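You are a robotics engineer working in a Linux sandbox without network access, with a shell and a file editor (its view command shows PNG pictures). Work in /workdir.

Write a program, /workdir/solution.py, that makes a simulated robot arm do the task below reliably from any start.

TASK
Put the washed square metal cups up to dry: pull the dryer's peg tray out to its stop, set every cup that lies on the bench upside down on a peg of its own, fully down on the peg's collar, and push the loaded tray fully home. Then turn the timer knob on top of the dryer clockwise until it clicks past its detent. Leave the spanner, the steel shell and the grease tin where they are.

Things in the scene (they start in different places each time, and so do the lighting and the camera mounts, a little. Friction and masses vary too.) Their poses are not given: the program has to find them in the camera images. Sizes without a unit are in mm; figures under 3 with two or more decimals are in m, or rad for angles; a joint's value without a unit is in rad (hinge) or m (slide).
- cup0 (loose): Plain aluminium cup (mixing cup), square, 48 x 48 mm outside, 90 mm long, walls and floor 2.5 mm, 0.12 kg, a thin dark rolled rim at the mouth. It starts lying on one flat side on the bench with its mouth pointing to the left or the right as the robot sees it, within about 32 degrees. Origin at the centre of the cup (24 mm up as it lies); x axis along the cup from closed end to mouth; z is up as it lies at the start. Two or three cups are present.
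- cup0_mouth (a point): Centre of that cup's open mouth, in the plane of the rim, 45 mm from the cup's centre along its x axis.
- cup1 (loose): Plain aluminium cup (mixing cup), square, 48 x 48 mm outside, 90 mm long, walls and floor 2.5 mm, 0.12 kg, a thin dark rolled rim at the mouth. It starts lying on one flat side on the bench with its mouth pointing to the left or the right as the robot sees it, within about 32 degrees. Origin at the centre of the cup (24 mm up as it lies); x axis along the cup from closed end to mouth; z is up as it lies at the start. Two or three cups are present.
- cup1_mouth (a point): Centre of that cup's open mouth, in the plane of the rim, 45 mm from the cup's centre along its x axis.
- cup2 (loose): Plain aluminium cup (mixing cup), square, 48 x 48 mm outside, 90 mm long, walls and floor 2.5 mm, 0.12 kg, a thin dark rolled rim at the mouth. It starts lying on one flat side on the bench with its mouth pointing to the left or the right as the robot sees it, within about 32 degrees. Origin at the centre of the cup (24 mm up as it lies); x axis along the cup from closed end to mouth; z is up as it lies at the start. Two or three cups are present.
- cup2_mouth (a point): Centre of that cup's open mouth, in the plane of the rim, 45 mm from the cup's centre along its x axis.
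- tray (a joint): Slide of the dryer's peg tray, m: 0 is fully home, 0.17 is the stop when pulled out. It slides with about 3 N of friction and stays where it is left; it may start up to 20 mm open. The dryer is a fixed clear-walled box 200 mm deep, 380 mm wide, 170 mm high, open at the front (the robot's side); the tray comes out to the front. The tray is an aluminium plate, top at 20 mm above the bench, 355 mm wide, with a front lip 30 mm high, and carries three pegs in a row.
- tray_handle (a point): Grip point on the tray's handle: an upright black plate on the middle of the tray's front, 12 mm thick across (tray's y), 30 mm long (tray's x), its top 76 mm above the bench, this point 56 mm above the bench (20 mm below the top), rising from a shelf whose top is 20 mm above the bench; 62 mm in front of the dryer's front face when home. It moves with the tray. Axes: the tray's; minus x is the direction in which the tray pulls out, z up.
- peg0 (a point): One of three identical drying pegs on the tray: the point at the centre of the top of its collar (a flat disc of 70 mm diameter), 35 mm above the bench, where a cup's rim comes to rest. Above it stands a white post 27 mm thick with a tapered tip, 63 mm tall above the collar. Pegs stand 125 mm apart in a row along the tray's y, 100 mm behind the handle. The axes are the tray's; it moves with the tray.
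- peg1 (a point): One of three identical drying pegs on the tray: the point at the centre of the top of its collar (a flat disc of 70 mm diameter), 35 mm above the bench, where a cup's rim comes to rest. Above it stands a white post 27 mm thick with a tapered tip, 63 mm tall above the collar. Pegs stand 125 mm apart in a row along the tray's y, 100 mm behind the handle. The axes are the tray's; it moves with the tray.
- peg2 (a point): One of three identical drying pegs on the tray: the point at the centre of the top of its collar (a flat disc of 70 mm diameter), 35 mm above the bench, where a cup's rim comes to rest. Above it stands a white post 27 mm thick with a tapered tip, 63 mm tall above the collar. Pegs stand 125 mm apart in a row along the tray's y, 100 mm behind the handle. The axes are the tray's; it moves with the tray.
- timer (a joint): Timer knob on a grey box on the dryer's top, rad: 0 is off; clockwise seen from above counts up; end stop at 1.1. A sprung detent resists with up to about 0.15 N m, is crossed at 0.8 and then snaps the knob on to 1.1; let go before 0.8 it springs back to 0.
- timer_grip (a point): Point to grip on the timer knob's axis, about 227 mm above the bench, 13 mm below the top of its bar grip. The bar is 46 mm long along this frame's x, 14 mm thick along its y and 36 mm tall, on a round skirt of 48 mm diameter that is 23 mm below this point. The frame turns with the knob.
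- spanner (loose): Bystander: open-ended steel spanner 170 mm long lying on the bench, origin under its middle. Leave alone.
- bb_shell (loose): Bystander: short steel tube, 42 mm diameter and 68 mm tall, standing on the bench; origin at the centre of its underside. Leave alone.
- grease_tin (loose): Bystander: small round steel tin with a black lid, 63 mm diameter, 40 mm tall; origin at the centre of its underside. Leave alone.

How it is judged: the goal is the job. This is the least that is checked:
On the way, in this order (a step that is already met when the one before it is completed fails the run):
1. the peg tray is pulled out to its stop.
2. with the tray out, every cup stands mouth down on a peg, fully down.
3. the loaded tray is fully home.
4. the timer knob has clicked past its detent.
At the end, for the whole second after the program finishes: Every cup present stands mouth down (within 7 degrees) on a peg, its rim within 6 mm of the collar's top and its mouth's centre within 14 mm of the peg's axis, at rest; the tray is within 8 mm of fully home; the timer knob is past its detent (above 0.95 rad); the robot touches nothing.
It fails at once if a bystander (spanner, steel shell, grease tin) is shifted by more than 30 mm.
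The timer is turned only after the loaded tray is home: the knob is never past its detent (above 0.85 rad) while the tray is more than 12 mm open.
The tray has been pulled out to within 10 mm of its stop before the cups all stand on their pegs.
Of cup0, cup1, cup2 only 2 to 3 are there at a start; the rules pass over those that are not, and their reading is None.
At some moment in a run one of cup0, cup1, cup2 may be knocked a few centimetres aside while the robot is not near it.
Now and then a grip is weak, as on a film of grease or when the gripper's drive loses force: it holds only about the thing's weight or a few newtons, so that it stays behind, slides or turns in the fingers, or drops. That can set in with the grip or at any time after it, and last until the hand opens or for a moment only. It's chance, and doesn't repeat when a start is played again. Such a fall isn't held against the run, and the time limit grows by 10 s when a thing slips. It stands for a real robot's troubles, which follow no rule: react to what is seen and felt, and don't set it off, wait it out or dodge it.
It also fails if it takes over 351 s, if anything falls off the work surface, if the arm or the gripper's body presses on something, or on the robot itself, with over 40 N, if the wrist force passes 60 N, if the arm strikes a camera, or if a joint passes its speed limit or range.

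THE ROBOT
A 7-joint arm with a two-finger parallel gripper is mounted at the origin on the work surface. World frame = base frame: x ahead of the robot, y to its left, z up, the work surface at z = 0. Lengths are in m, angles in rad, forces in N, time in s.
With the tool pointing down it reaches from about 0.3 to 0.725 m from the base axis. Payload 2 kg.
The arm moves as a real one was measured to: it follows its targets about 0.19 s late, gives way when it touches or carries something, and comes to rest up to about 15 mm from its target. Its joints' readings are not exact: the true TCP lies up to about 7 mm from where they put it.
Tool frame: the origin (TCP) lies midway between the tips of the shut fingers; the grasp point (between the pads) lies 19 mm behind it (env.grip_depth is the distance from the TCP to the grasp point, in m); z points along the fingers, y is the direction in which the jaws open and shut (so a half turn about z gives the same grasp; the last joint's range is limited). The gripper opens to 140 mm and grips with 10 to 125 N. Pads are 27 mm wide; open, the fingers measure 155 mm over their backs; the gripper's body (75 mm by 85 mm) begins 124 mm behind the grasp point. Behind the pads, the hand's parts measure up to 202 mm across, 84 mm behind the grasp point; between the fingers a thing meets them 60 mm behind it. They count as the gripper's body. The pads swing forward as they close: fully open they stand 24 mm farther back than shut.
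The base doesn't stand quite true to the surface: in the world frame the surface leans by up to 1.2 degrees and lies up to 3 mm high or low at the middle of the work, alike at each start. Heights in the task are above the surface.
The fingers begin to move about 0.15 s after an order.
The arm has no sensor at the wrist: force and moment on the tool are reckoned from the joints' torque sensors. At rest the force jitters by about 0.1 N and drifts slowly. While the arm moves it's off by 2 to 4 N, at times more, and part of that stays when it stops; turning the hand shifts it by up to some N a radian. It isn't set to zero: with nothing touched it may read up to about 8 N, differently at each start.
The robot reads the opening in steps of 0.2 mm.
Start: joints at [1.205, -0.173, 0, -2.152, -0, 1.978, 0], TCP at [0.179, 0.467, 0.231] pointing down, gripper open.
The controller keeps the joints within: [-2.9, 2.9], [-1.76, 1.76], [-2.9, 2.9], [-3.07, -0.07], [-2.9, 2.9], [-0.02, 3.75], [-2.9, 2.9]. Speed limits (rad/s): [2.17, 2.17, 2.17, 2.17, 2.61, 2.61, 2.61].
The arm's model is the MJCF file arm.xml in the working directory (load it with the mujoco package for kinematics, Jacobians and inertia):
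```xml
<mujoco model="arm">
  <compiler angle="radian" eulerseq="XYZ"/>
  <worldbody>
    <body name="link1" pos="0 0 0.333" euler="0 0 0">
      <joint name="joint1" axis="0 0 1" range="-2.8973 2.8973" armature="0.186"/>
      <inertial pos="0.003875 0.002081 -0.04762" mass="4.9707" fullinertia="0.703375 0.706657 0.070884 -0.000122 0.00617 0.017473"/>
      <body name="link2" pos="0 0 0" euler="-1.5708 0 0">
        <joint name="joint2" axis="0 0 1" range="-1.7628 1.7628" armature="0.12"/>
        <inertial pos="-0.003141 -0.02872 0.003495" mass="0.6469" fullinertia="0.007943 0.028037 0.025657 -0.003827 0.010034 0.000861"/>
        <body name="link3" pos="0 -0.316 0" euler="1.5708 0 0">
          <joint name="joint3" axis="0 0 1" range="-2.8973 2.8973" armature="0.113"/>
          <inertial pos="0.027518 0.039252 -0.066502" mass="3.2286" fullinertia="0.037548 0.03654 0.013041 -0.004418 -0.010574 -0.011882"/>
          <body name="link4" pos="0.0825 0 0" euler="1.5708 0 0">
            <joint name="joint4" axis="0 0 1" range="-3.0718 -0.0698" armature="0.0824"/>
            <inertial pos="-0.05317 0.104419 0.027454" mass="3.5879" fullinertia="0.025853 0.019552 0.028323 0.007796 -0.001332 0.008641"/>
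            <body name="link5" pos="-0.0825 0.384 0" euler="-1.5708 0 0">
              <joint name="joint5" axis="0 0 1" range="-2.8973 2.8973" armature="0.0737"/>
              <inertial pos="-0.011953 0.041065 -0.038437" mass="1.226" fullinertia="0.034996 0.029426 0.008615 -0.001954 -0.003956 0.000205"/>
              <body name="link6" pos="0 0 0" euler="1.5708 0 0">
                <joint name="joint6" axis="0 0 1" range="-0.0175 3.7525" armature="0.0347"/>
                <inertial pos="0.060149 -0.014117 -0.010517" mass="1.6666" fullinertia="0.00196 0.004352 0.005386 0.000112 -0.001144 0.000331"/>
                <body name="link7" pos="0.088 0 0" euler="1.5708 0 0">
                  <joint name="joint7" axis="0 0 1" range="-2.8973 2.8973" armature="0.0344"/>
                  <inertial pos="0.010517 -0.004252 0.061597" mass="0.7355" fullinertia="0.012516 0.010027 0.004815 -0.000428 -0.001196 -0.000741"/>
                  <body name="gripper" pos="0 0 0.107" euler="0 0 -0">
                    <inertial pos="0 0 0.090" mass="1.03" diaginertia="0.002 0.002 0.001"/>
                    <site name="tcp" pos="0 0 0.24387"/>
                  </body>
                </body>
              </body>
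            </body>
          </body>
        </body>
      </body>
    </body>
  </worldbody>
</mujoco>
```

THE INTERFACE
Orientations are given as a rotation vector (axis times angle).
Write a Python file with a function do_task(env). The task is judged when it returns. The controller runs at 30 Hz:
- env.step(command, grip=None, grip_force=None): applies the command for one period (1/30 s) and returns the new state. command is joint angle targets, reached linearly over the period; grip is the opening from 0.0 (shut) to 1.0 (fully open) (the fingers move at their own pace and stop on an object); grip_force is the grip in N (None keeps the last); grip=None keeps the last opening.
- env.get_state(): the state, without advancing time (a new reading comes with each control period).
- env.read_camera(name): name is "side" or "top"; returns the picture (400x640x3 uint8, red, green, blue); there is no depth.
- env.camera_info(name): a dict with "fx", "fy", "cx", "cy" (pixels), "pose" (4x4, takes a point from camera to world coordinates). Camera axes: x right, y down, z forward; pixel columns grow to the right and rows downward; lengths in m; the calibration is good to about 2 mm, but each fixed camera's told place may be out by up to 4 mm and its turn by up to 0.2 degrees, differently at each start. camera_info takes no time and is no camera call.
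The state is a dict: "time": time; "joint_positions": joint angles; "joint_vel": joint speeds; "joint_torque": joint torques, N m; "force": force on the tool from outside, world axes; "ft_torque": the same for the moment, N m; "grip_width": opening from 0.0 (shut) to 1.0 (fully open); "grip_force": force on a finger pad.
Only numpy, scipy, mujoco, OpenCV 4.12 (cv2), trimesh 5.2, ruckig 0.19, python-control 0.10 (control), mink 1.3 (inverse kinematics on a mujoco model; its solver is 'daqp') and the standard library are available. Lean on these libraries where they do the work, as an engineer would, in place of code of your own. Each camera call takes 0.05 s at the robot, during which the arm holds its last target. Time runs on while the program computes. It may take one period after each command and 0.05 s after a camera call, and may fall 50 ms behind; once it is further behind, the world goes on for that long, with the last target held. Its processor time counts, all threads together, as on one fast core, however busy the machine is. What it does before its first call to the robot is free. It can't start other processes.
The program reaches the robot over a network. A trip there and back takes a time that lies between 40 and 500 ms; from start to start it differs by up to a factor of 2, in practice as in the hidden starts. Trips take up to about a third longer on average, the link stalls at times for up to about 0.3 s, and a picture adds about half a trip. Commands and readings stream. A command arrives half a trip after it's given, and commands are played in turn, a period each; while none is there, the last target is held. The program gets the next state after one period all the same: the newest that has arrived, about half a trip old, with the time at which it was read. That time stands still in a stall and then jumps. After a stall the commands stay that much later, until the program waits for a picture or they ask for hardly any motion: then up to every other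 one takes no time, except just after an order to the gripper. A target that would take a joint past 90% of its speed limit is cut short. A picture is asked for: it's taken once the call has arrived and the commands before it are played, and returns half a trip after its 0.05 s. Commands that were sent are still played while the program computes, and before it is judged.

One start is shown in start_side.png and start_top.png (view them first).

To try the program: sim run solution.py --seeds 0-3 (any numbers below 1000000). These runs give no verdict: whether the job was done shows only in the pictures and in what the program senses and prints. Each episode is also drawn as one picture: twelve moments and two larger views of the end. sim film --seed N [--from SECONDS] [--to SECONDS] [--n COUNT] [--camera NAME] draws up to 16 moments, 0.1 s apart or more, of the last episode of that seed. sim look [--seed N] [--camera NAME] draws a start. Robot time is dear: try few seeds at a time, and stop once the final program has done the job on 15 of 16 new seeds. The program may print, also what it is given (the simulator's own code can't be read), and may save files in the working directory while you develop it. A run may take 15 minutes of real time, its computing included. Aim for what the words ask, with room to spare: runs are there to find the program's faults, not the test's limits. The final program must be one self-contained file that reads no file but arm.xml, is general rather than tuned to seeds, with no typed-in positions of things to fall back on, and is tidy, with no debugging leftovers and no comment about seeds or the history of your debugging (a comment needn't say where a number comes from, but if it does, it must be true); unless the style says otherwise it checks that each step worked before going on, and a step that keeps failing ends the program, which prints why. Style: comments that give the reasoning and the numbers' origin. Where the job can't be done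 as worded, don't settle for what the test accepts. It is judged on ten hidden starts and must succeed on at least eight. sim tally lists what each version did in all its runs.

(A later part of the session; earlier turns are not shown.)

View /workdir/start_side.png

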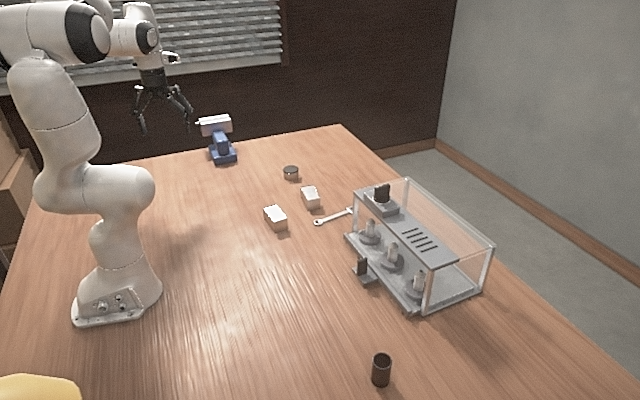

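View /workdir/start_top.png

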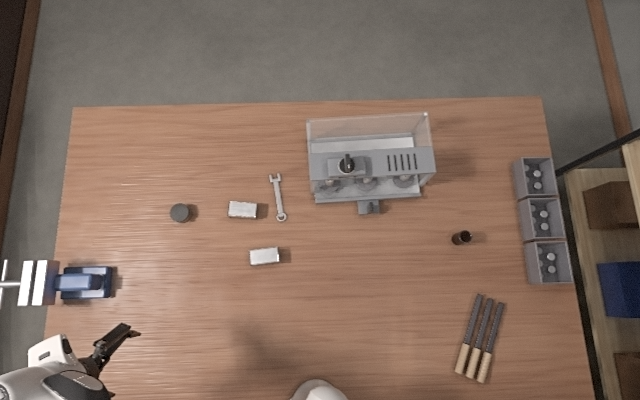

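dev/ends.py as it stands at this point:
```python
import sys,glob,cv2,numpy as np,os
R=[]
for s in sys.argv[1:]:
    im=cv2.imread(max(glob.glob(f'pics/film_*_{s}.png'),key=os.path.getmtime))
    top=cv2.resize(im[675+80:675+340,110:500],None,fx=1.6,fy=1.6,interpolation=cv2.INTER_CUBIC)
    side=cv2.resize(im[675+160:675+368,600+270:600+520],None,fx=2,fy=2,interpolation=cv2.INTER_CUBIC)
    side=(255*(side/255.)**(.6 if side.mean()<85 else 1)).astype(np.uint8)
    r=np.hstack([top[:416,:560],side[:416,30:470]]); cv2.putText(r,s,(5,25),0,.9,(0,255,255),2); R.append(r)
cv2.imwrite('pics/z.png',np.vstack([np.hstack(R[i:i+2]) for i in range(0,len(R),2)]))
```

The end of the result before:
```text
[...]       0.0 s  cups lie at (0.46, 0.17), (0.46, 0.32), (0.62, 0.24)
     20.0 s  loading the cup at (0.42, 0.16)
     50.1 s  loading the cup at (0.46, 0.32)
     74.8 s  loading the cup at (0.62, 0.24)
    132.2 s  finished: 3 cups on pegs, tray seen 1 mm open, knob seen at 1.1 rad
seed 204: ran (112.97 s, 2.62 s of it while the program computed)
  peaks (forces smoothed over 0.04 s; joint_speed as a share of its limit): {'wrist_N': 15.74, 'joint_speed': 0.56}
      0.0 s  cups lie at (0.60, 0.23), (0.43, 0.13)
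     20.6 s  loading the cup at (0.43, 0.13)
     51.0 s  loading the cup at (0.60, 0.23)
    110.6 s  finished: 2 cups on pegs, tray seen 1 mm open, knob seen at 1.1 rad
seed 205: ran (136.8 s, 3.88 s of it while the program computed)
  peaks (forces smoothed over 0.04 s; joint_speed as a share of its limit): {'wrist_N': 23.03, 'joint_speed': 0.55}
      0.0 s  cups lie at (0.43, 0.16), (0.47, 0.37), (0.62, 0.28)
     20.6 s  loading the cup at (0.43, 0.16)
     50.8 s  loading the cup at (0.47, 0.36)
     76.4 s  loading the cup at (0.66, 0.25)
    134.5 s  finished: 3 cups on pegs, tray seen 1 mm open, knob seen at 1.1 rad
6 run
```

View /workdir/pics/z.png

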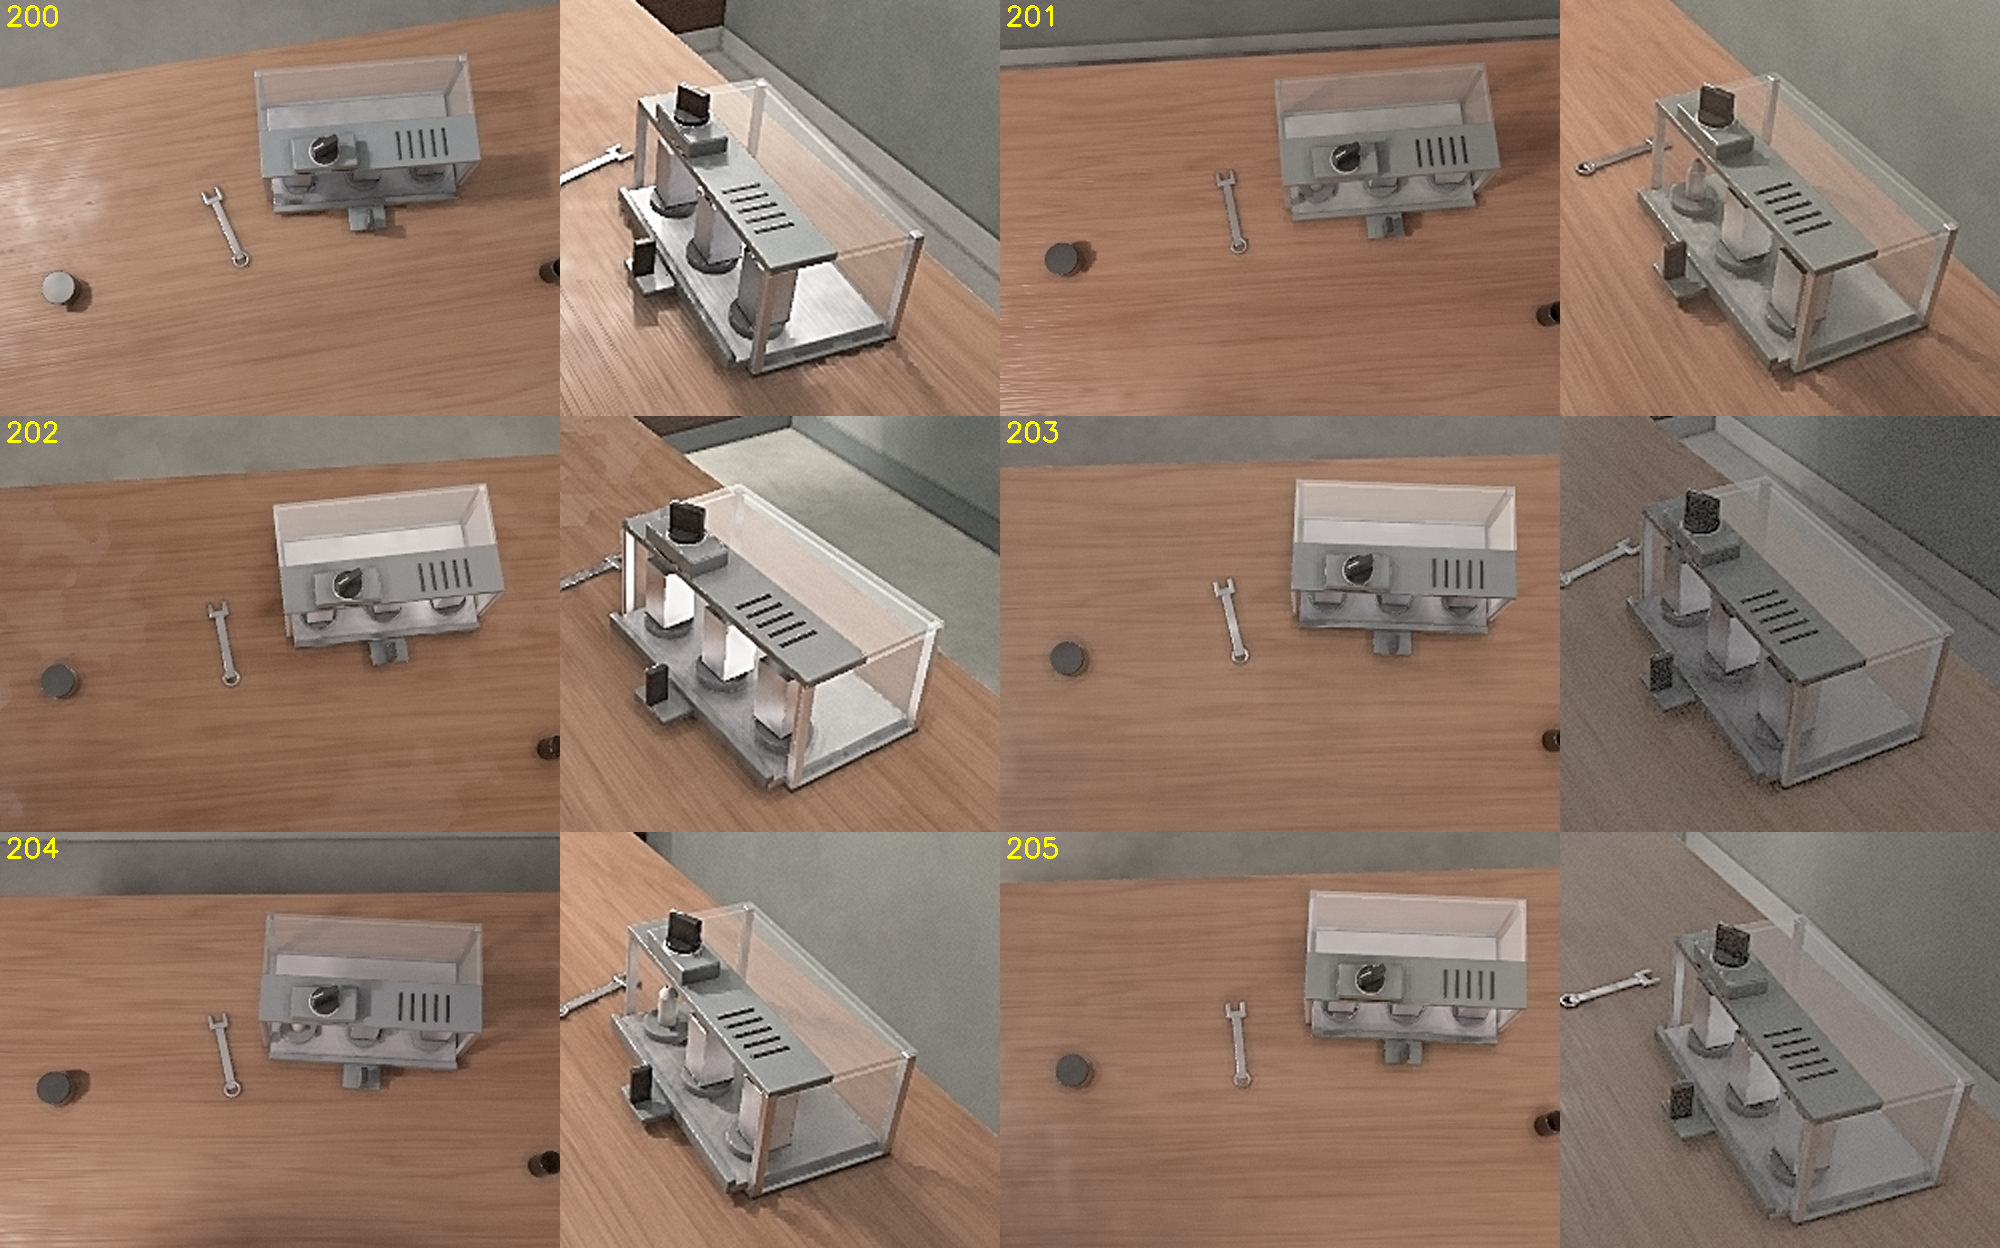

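```bash
cd /workdir; sim run solution.py --seeds 206-210 | grep -vE "drawn|printed|: done"; sim run solution.py --seeds 211-215 | grep -vE "drawn|printed|: done"; python dev/ends.py 206 207 208 209 210 211; cp pics/z.png pics/z2.png;  python dev/ends.py 212 213 214 215
```

View /workdir/pics/z2.png

View /workdir/pics/z.png

```text
seed 206: ran (114.07 s, 3.16 s of it while the program computed)
  peaks (forces smoothed over 0.04 s; joint_speed as a share of its limit): {'wrist_N': 17.46, 'joint_speed': 0.55}
      0.0 s  cups lie at (0.43, 0.17), (0.47, 0.36)
     20.9 s  loading the cup at (0.43, 0.17)
     51.0 s  loading the cup at (0.47, 0.36)
    111.7 s  finished: 2 cups on pegs, tray seen 1 mm open, knob seen at 1.0 rad
seed 207: ran (186.52 s, 6.35 s of it while the program computed)
  peaks (forces smoothed over 0.04 s; joint_speed as a share of its limit): {'wrist_N': 19.65, 'joint_speed': 0.58}
      0.0 s  cups lie at (0.47, 0.34), (0.44, 0.17), (0.61, 0.23)
     19.8 s  loading the cup at (0.44, 0.17)
     48.8 s  loading the cup at (0.47, 0.34)
     76.0 s  loading the cup at (0.57, 0.18)
     86.7 s  cup 3 of 3: the cup slipped from the fingers
     88.6 s  loading the cup at (0.57, 0.18)
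    109.1 s  the cup caught on the peg
    114.5 s  the cup caught on the peg
    121.5 s  cup 3 of 3: the cup could not be put on, and is back on the bench
    123.5 s  loading the cup at (0.47, 0.10)
    184.2 s  finished: 3 cups on pegs, tray seen 0 mm open, knob seen at 1.0 rad
seed 208: ran (146.06 s, 4.19 s of it while the program computed)
  peaks (forces smoothed over 0.04 s; joint_speed as a share of its limit): {'wrist_N': 14.62, 'joint_speed': 0.57}
      0.0 s  cups lie at (0.43, 0.34), (0.46, 0.17), (0.60, 0.28)
     20.9 s  loading the cup at (0.46, 0.17)
     52.8 s  loading the cup at (0.43, 0.34)
     83.4 s  loading the cup at (0.55, 0.23)
    143.4 s  finished: 3 cups on pegs, tray seen 3 mm open, knob seen at 1.0 rad
seed 209: ran (118.12 s, 2.65 s of it while the program computed)
  peaks (forces smoothed over 0.04 s; joint_speed as a share of its limit): {'wrist_N': 19.86, 'joint_speed': 0.55}
      0.0 s  cups lie at (0.44, 0.36), (0.60, 0.28)
     21.6 s  loading the cup at (0.44, 0.36)
     53.1 s  loading the cup at (0.60, 0.28)
    115.4 s  finished: 2 cups on pegs, tray seen -1 mm open, knob seen at 1.0 rad
seed 210: ran (116.47 s, 2.68 s of it while the program computed)
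  peaks (forces smoothed over 0.04 s; joint_speed as a share of its limit): {'wrist_N': 17.22, 'joint_speed': 0.56}
      0.0 s  cups lie at (0.45, 0.32), (0.45, 0.14)
     21.1 s  loading the cup at (0.45, 0.15)
     51.7 s  loading the cup at (0.45, 0.32)
    113.8 s  finished: 2 cups on pegs, tray seen 1 mm open, knob seen at 1.1 rad
5 run
seed 211: ran (115.97 s, 3.08 s of it while the program computed)
  peaks (forces smoothed over 0.04 s; joint_speed as a share of its limit): {'wrist_N': 13.24, 'joint_speed': 0.57}
      0.0 s  cups lie at (0.47, 0.17), (0.61, 0.24)
     20.4 s  loading the cup at (0.47, 0.17)
     50.8 s  loading the cup at (0.61, 0.24)
    113.7 s  finished: 2 cups on pegs, tray seen 0 mm open, knob seen at 1.1 rad
seed 212: ran (151.07 s, 4.93 s of it while the program computed)
  peaks (forces smoothed over 0.04 s; joint_speed as a share of its limit): {'wrist_N': 16.63, 'joint_speed': 0.57}
      0.0 s  cups lie at (0.43, 0.18), (0.46, 0.35), (0.61, 0.23)
     21.4 s  loading the cup at (0.43, 0.18)
     52.5 s  loading the cup at (0.46, 0.35)
     83.3 s  loading the cup at (0.61, 0.23)
    148.4 s  finished: 3 cups on pegs, tray seen -3 mm open, knob seen at 1.1 rad
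seed 213: ran (149.82 s, 4.72 s of it while the program computed)
  peaks (forces smoothed over 0.04 s; joint_speed as a share of its limit): {'wrist_N': 25.21, 'joint_speed': 0.55}
      0.0 s  cups lie at (0.46, 0.17), (0.42, 0.37), (0.60, 0.24)
     21.9 s  loading the cup at (0.46, 0.17)
     54.0 s  loading the cup at (0.42, 0.37)
     85.0 s  loading the cup at (0.60, 0.24)
    147.1 s  finished: 3 cups on pegs, tray seen 0 mm open, knob seen at 1.1 rad
seed 214: ran (121.89 s, 3.91 s of it while the program computed)
  peaks (forces smoothed over 0.04 s; joint_speed as a share of its limit): {'wrist_N': 16.82, 'joint_speed': 0.55}
      0.0 s  cups lie at (0.46, 0.18), (0.45, 0.36)
     20.1 s  loading the cup at (0.46, 0.18)
     27.1 s  cup 1 of 2: the fingers came down on something
     28.8 s  loading the cup at (0.42, 0.18)
     59.0 s  loading the cup at (0.45, 0.36)
    119.3 s  finished: 2 cups on pegs, tray seen 1 mm open, knob seen at 1.1 rad
seed 215: ran (141.6 s, 5.04 s of it while the program computed)
  peaks (forces smoothed over 0.04 s; joint_speed as a share of its limit): {'wrist_N': 17.03, 'joint_speed': 0.57}
      0.0 s  cups lie at (0.44, 0.33), (0.42, 0.15), (0.62, 0.29)
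     20.1 s  loading the cup at (0.42, 0.15)
     49.3 s  loading the cup at (0.44, 0.33)
     79.0 s  loading the cup at (0.63, 0.24)
    139.5 s  finished: 3 cups on pegs, tray seen 0 mm open, knob seen at 1.1 rad
5 run
```

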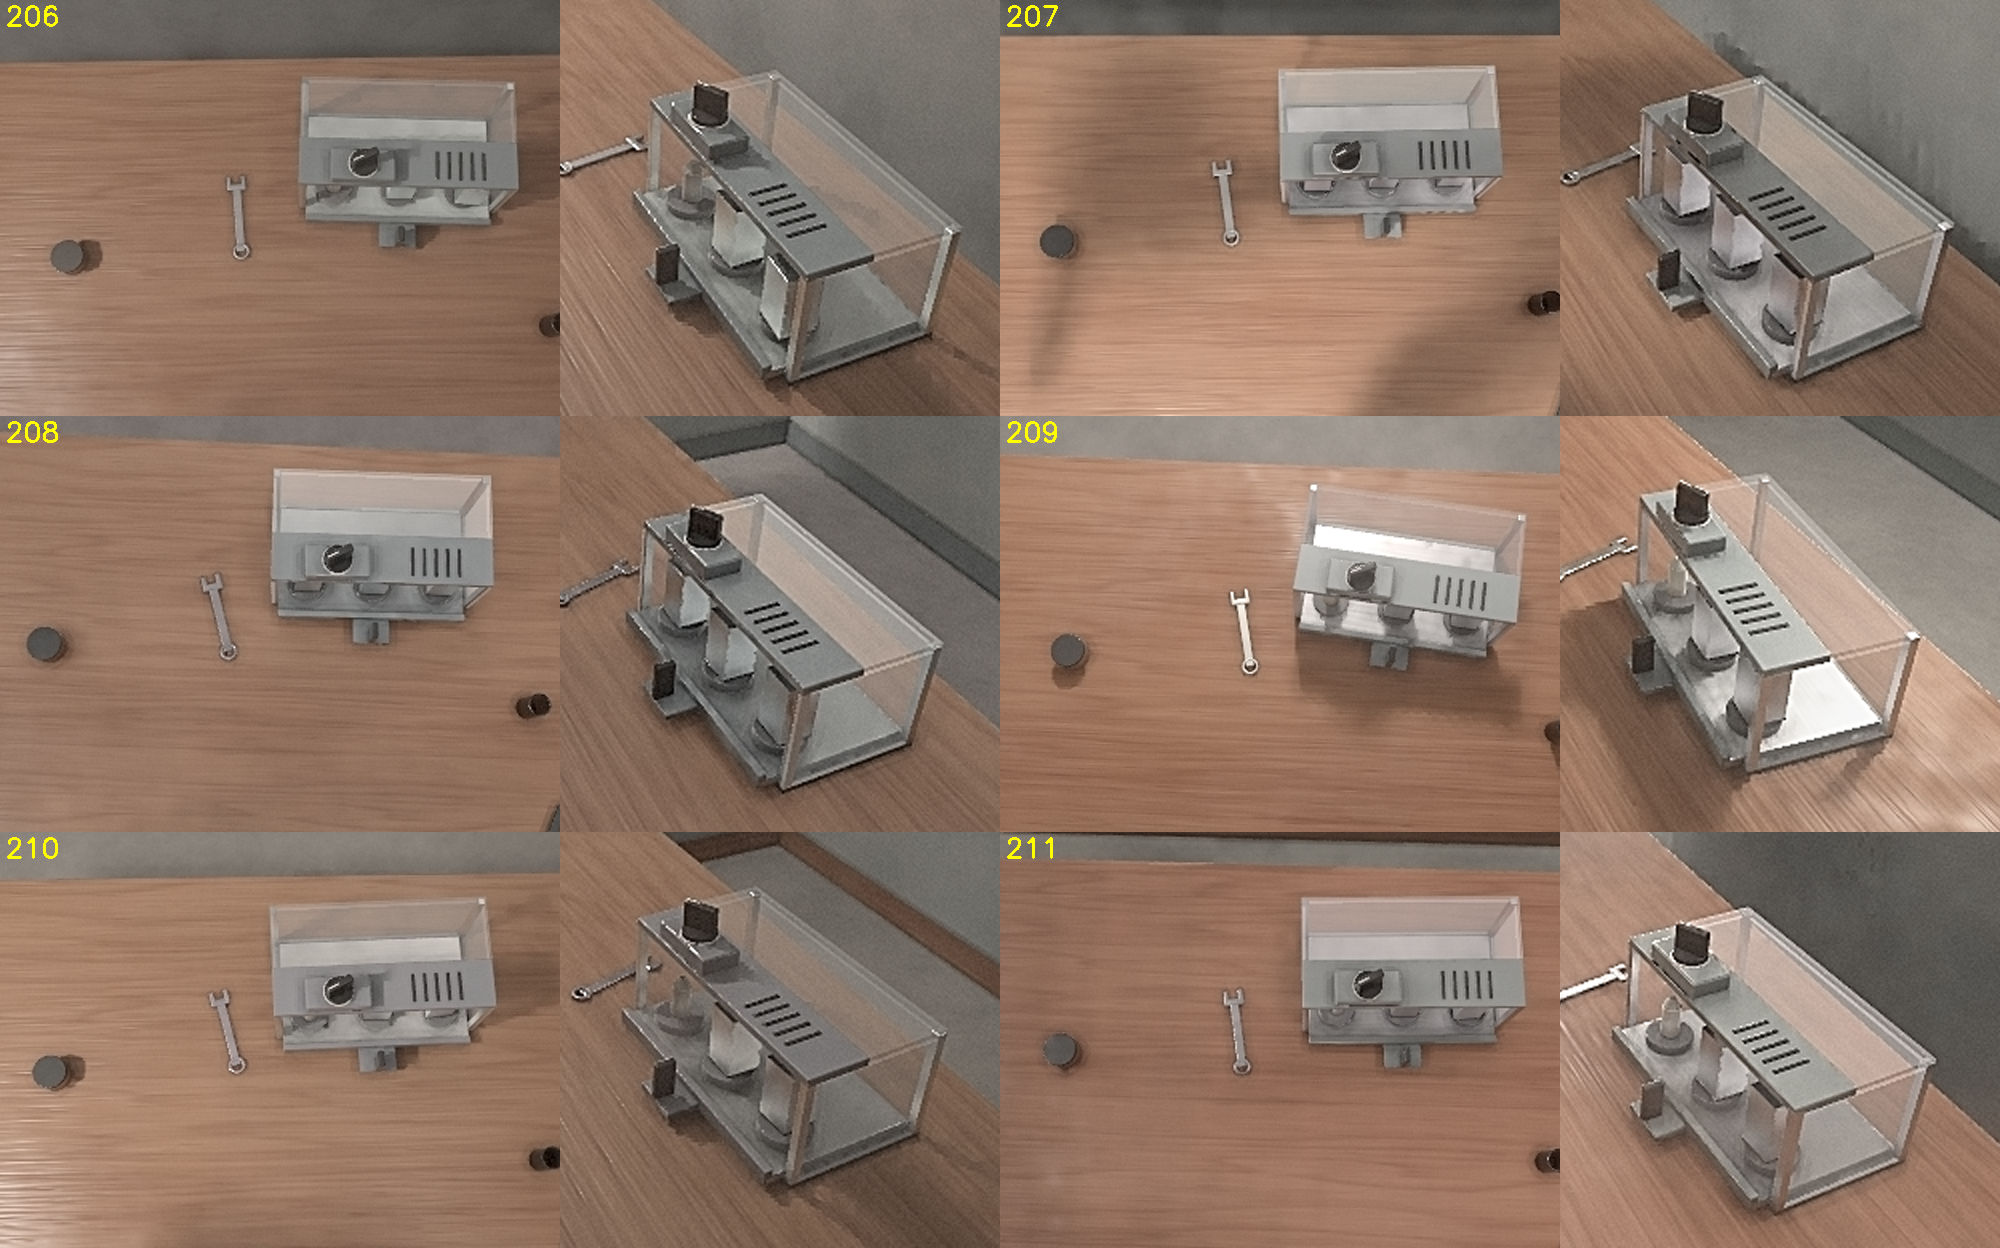

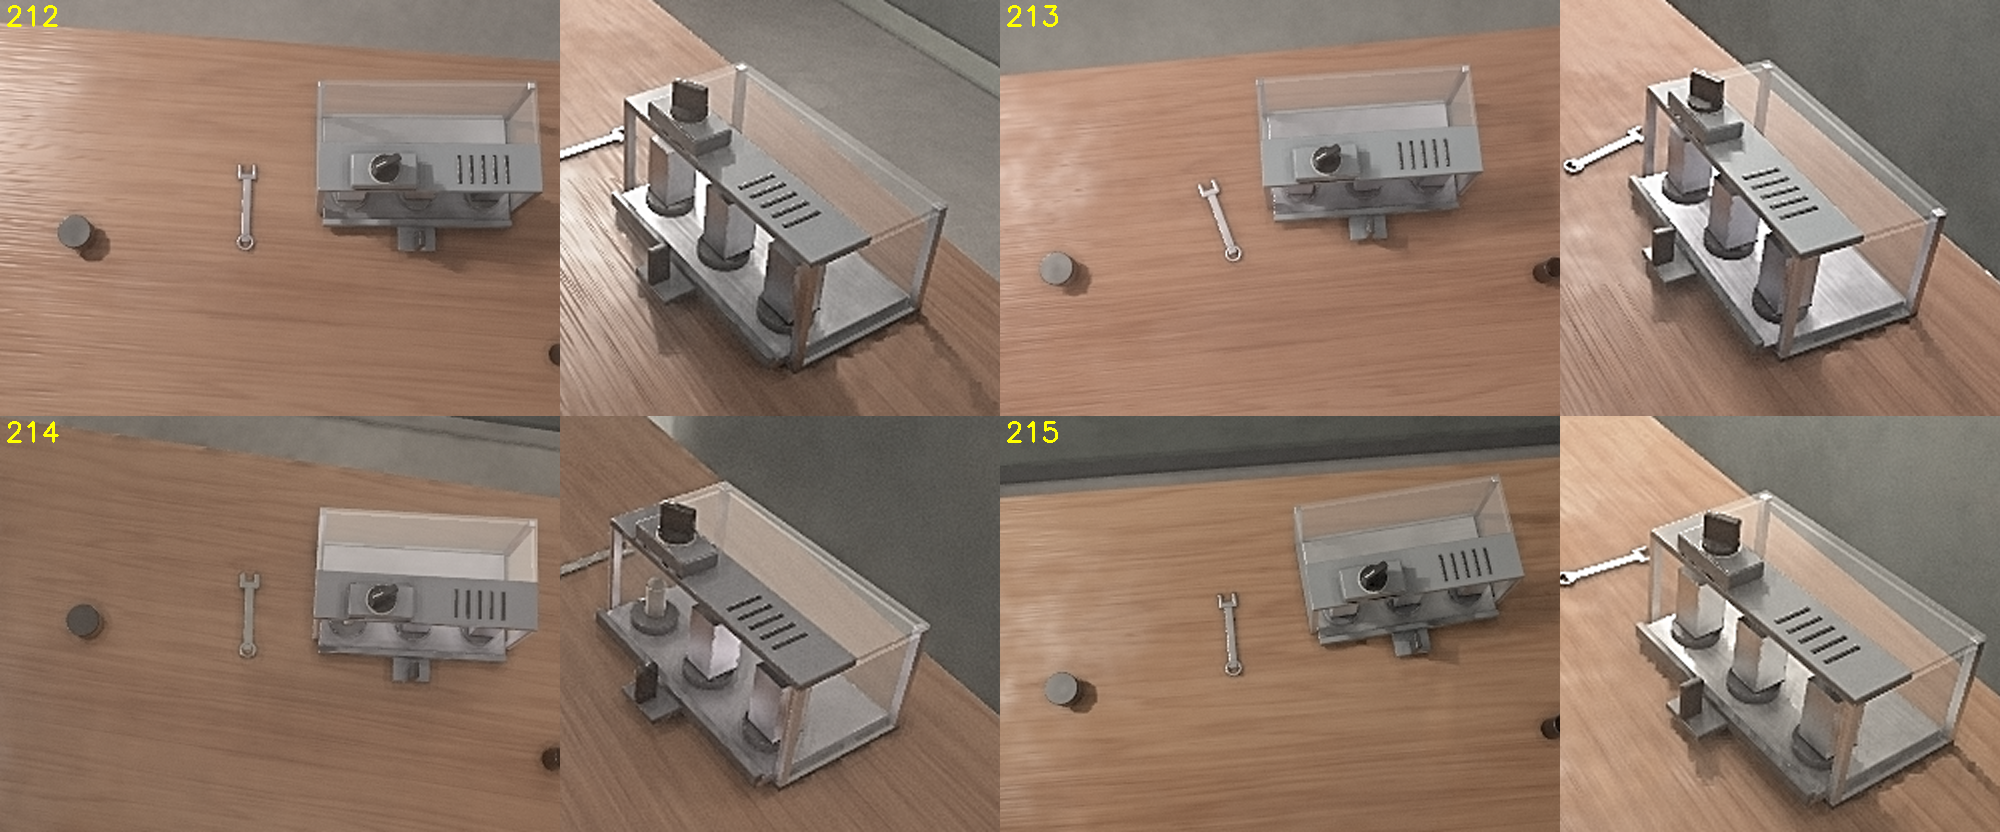

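```bash
cd /workdir && md5sum solution.py && sim tally; sim film --seed 207 --from 95 --to 122 --n 16 --camera side; grep -n -i -E "seed|debug|open\(" solution.py | head
```

```text
ffcd625033eb9da43e16afbf1952d546  solution.py
versions 1-5: 25 runs
version 6, dev/logged.py: 1 runs, on seeds 1; peak wrist force 18 N, highest fall 1 mm
version 7, dev/logged.py: 6 runs, on seeds 4-9; peak wrist force 20 N, highest fall 0 mm
version 8, dev/logged.py: 2 runs, on seeds 5,7; peak wrist force 20 N, highest fall 0 mm
version 9, dev/inj_a.py: 1 runs, on seeds 10; peak wrist force 15 N, highest fall 58 mm
version 10, dev/inj_b.py: 1 runs, on seeds 11; peak wrist force 16 N, highest fall 59 mm
version 11, dev/inj_c.py: 1 runs, on seeds 9; peak wrist force 16 N, highest fall 5 mm
version 12, dev/inj_a.py: 1 runs, on seeds 10; peak wrist force 17 N, highest fall 66 mm
version 13, dev/inj_b.py: 1 runs, on seeds 11; peak wrist force 27 N, highest fall 48 mm
version 14, dev/inj_b.py: 1 runs, on seeds 11; peak wrist force 16 N, highest fall 48 mm
version 15, solution.py: 10 runs, on seeds 100-109; peak wrist force 23 N, highest fall 0 mm
version 16, dev/logged.py: 1 runs, on seeds 107; peak wrist force 14 N, highest fall 0 mm
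version 17, solution.py as it stands: 16 runs, on seeds 200-215; peak wrist force 25 N, highest fall 0 mm
picture: /workdir/pics/part_1_207.png
632:    def solve(self, pose, seed, anchored=0):
633:        """Joints near `seed` that put the hand at `pose`, or None. For the first `anchored` rounds
634:        the spare degree of freedom is drawn back to the seed."""
635:        self.config.update(seed)
640:            self.posture.set_target(seed if k < anchored else self.config.q)
648:        seed = np.array([np.arctan2(wrist[1], wrist[0]), 0, 0, -2.1, 0, 2.1, 0])
649:        twist = self.hand(seed)[:3, :3].T @ pose[:3, :3]
650:        seed[6] = np.clip(np.arctan2(twist[1, 0] - twist[0, 1], twist[0, 0] + twist[1, 1]), -2.7, 2.7)
651:        return self.solve(pose, seed, anchored=10)
```

View /workdir/pics/part_1_207.png

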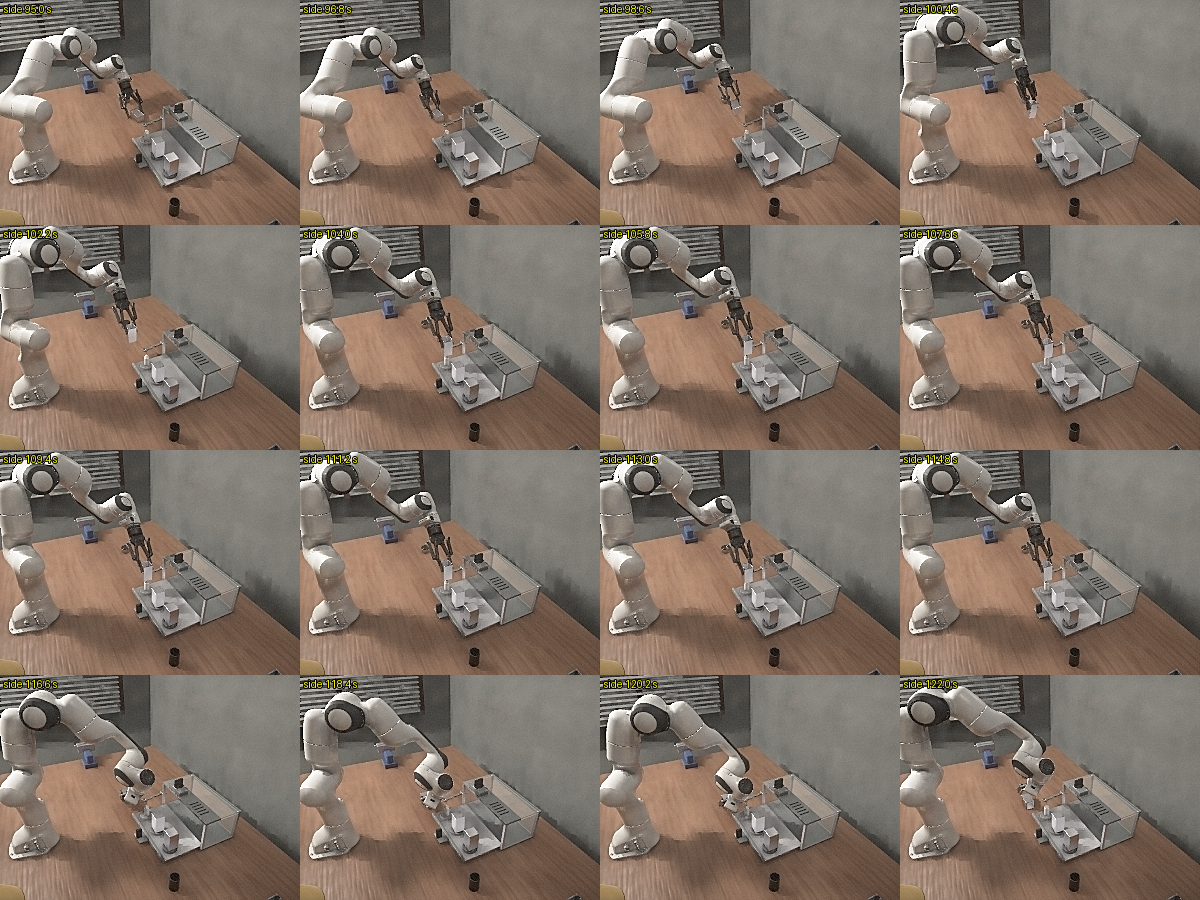

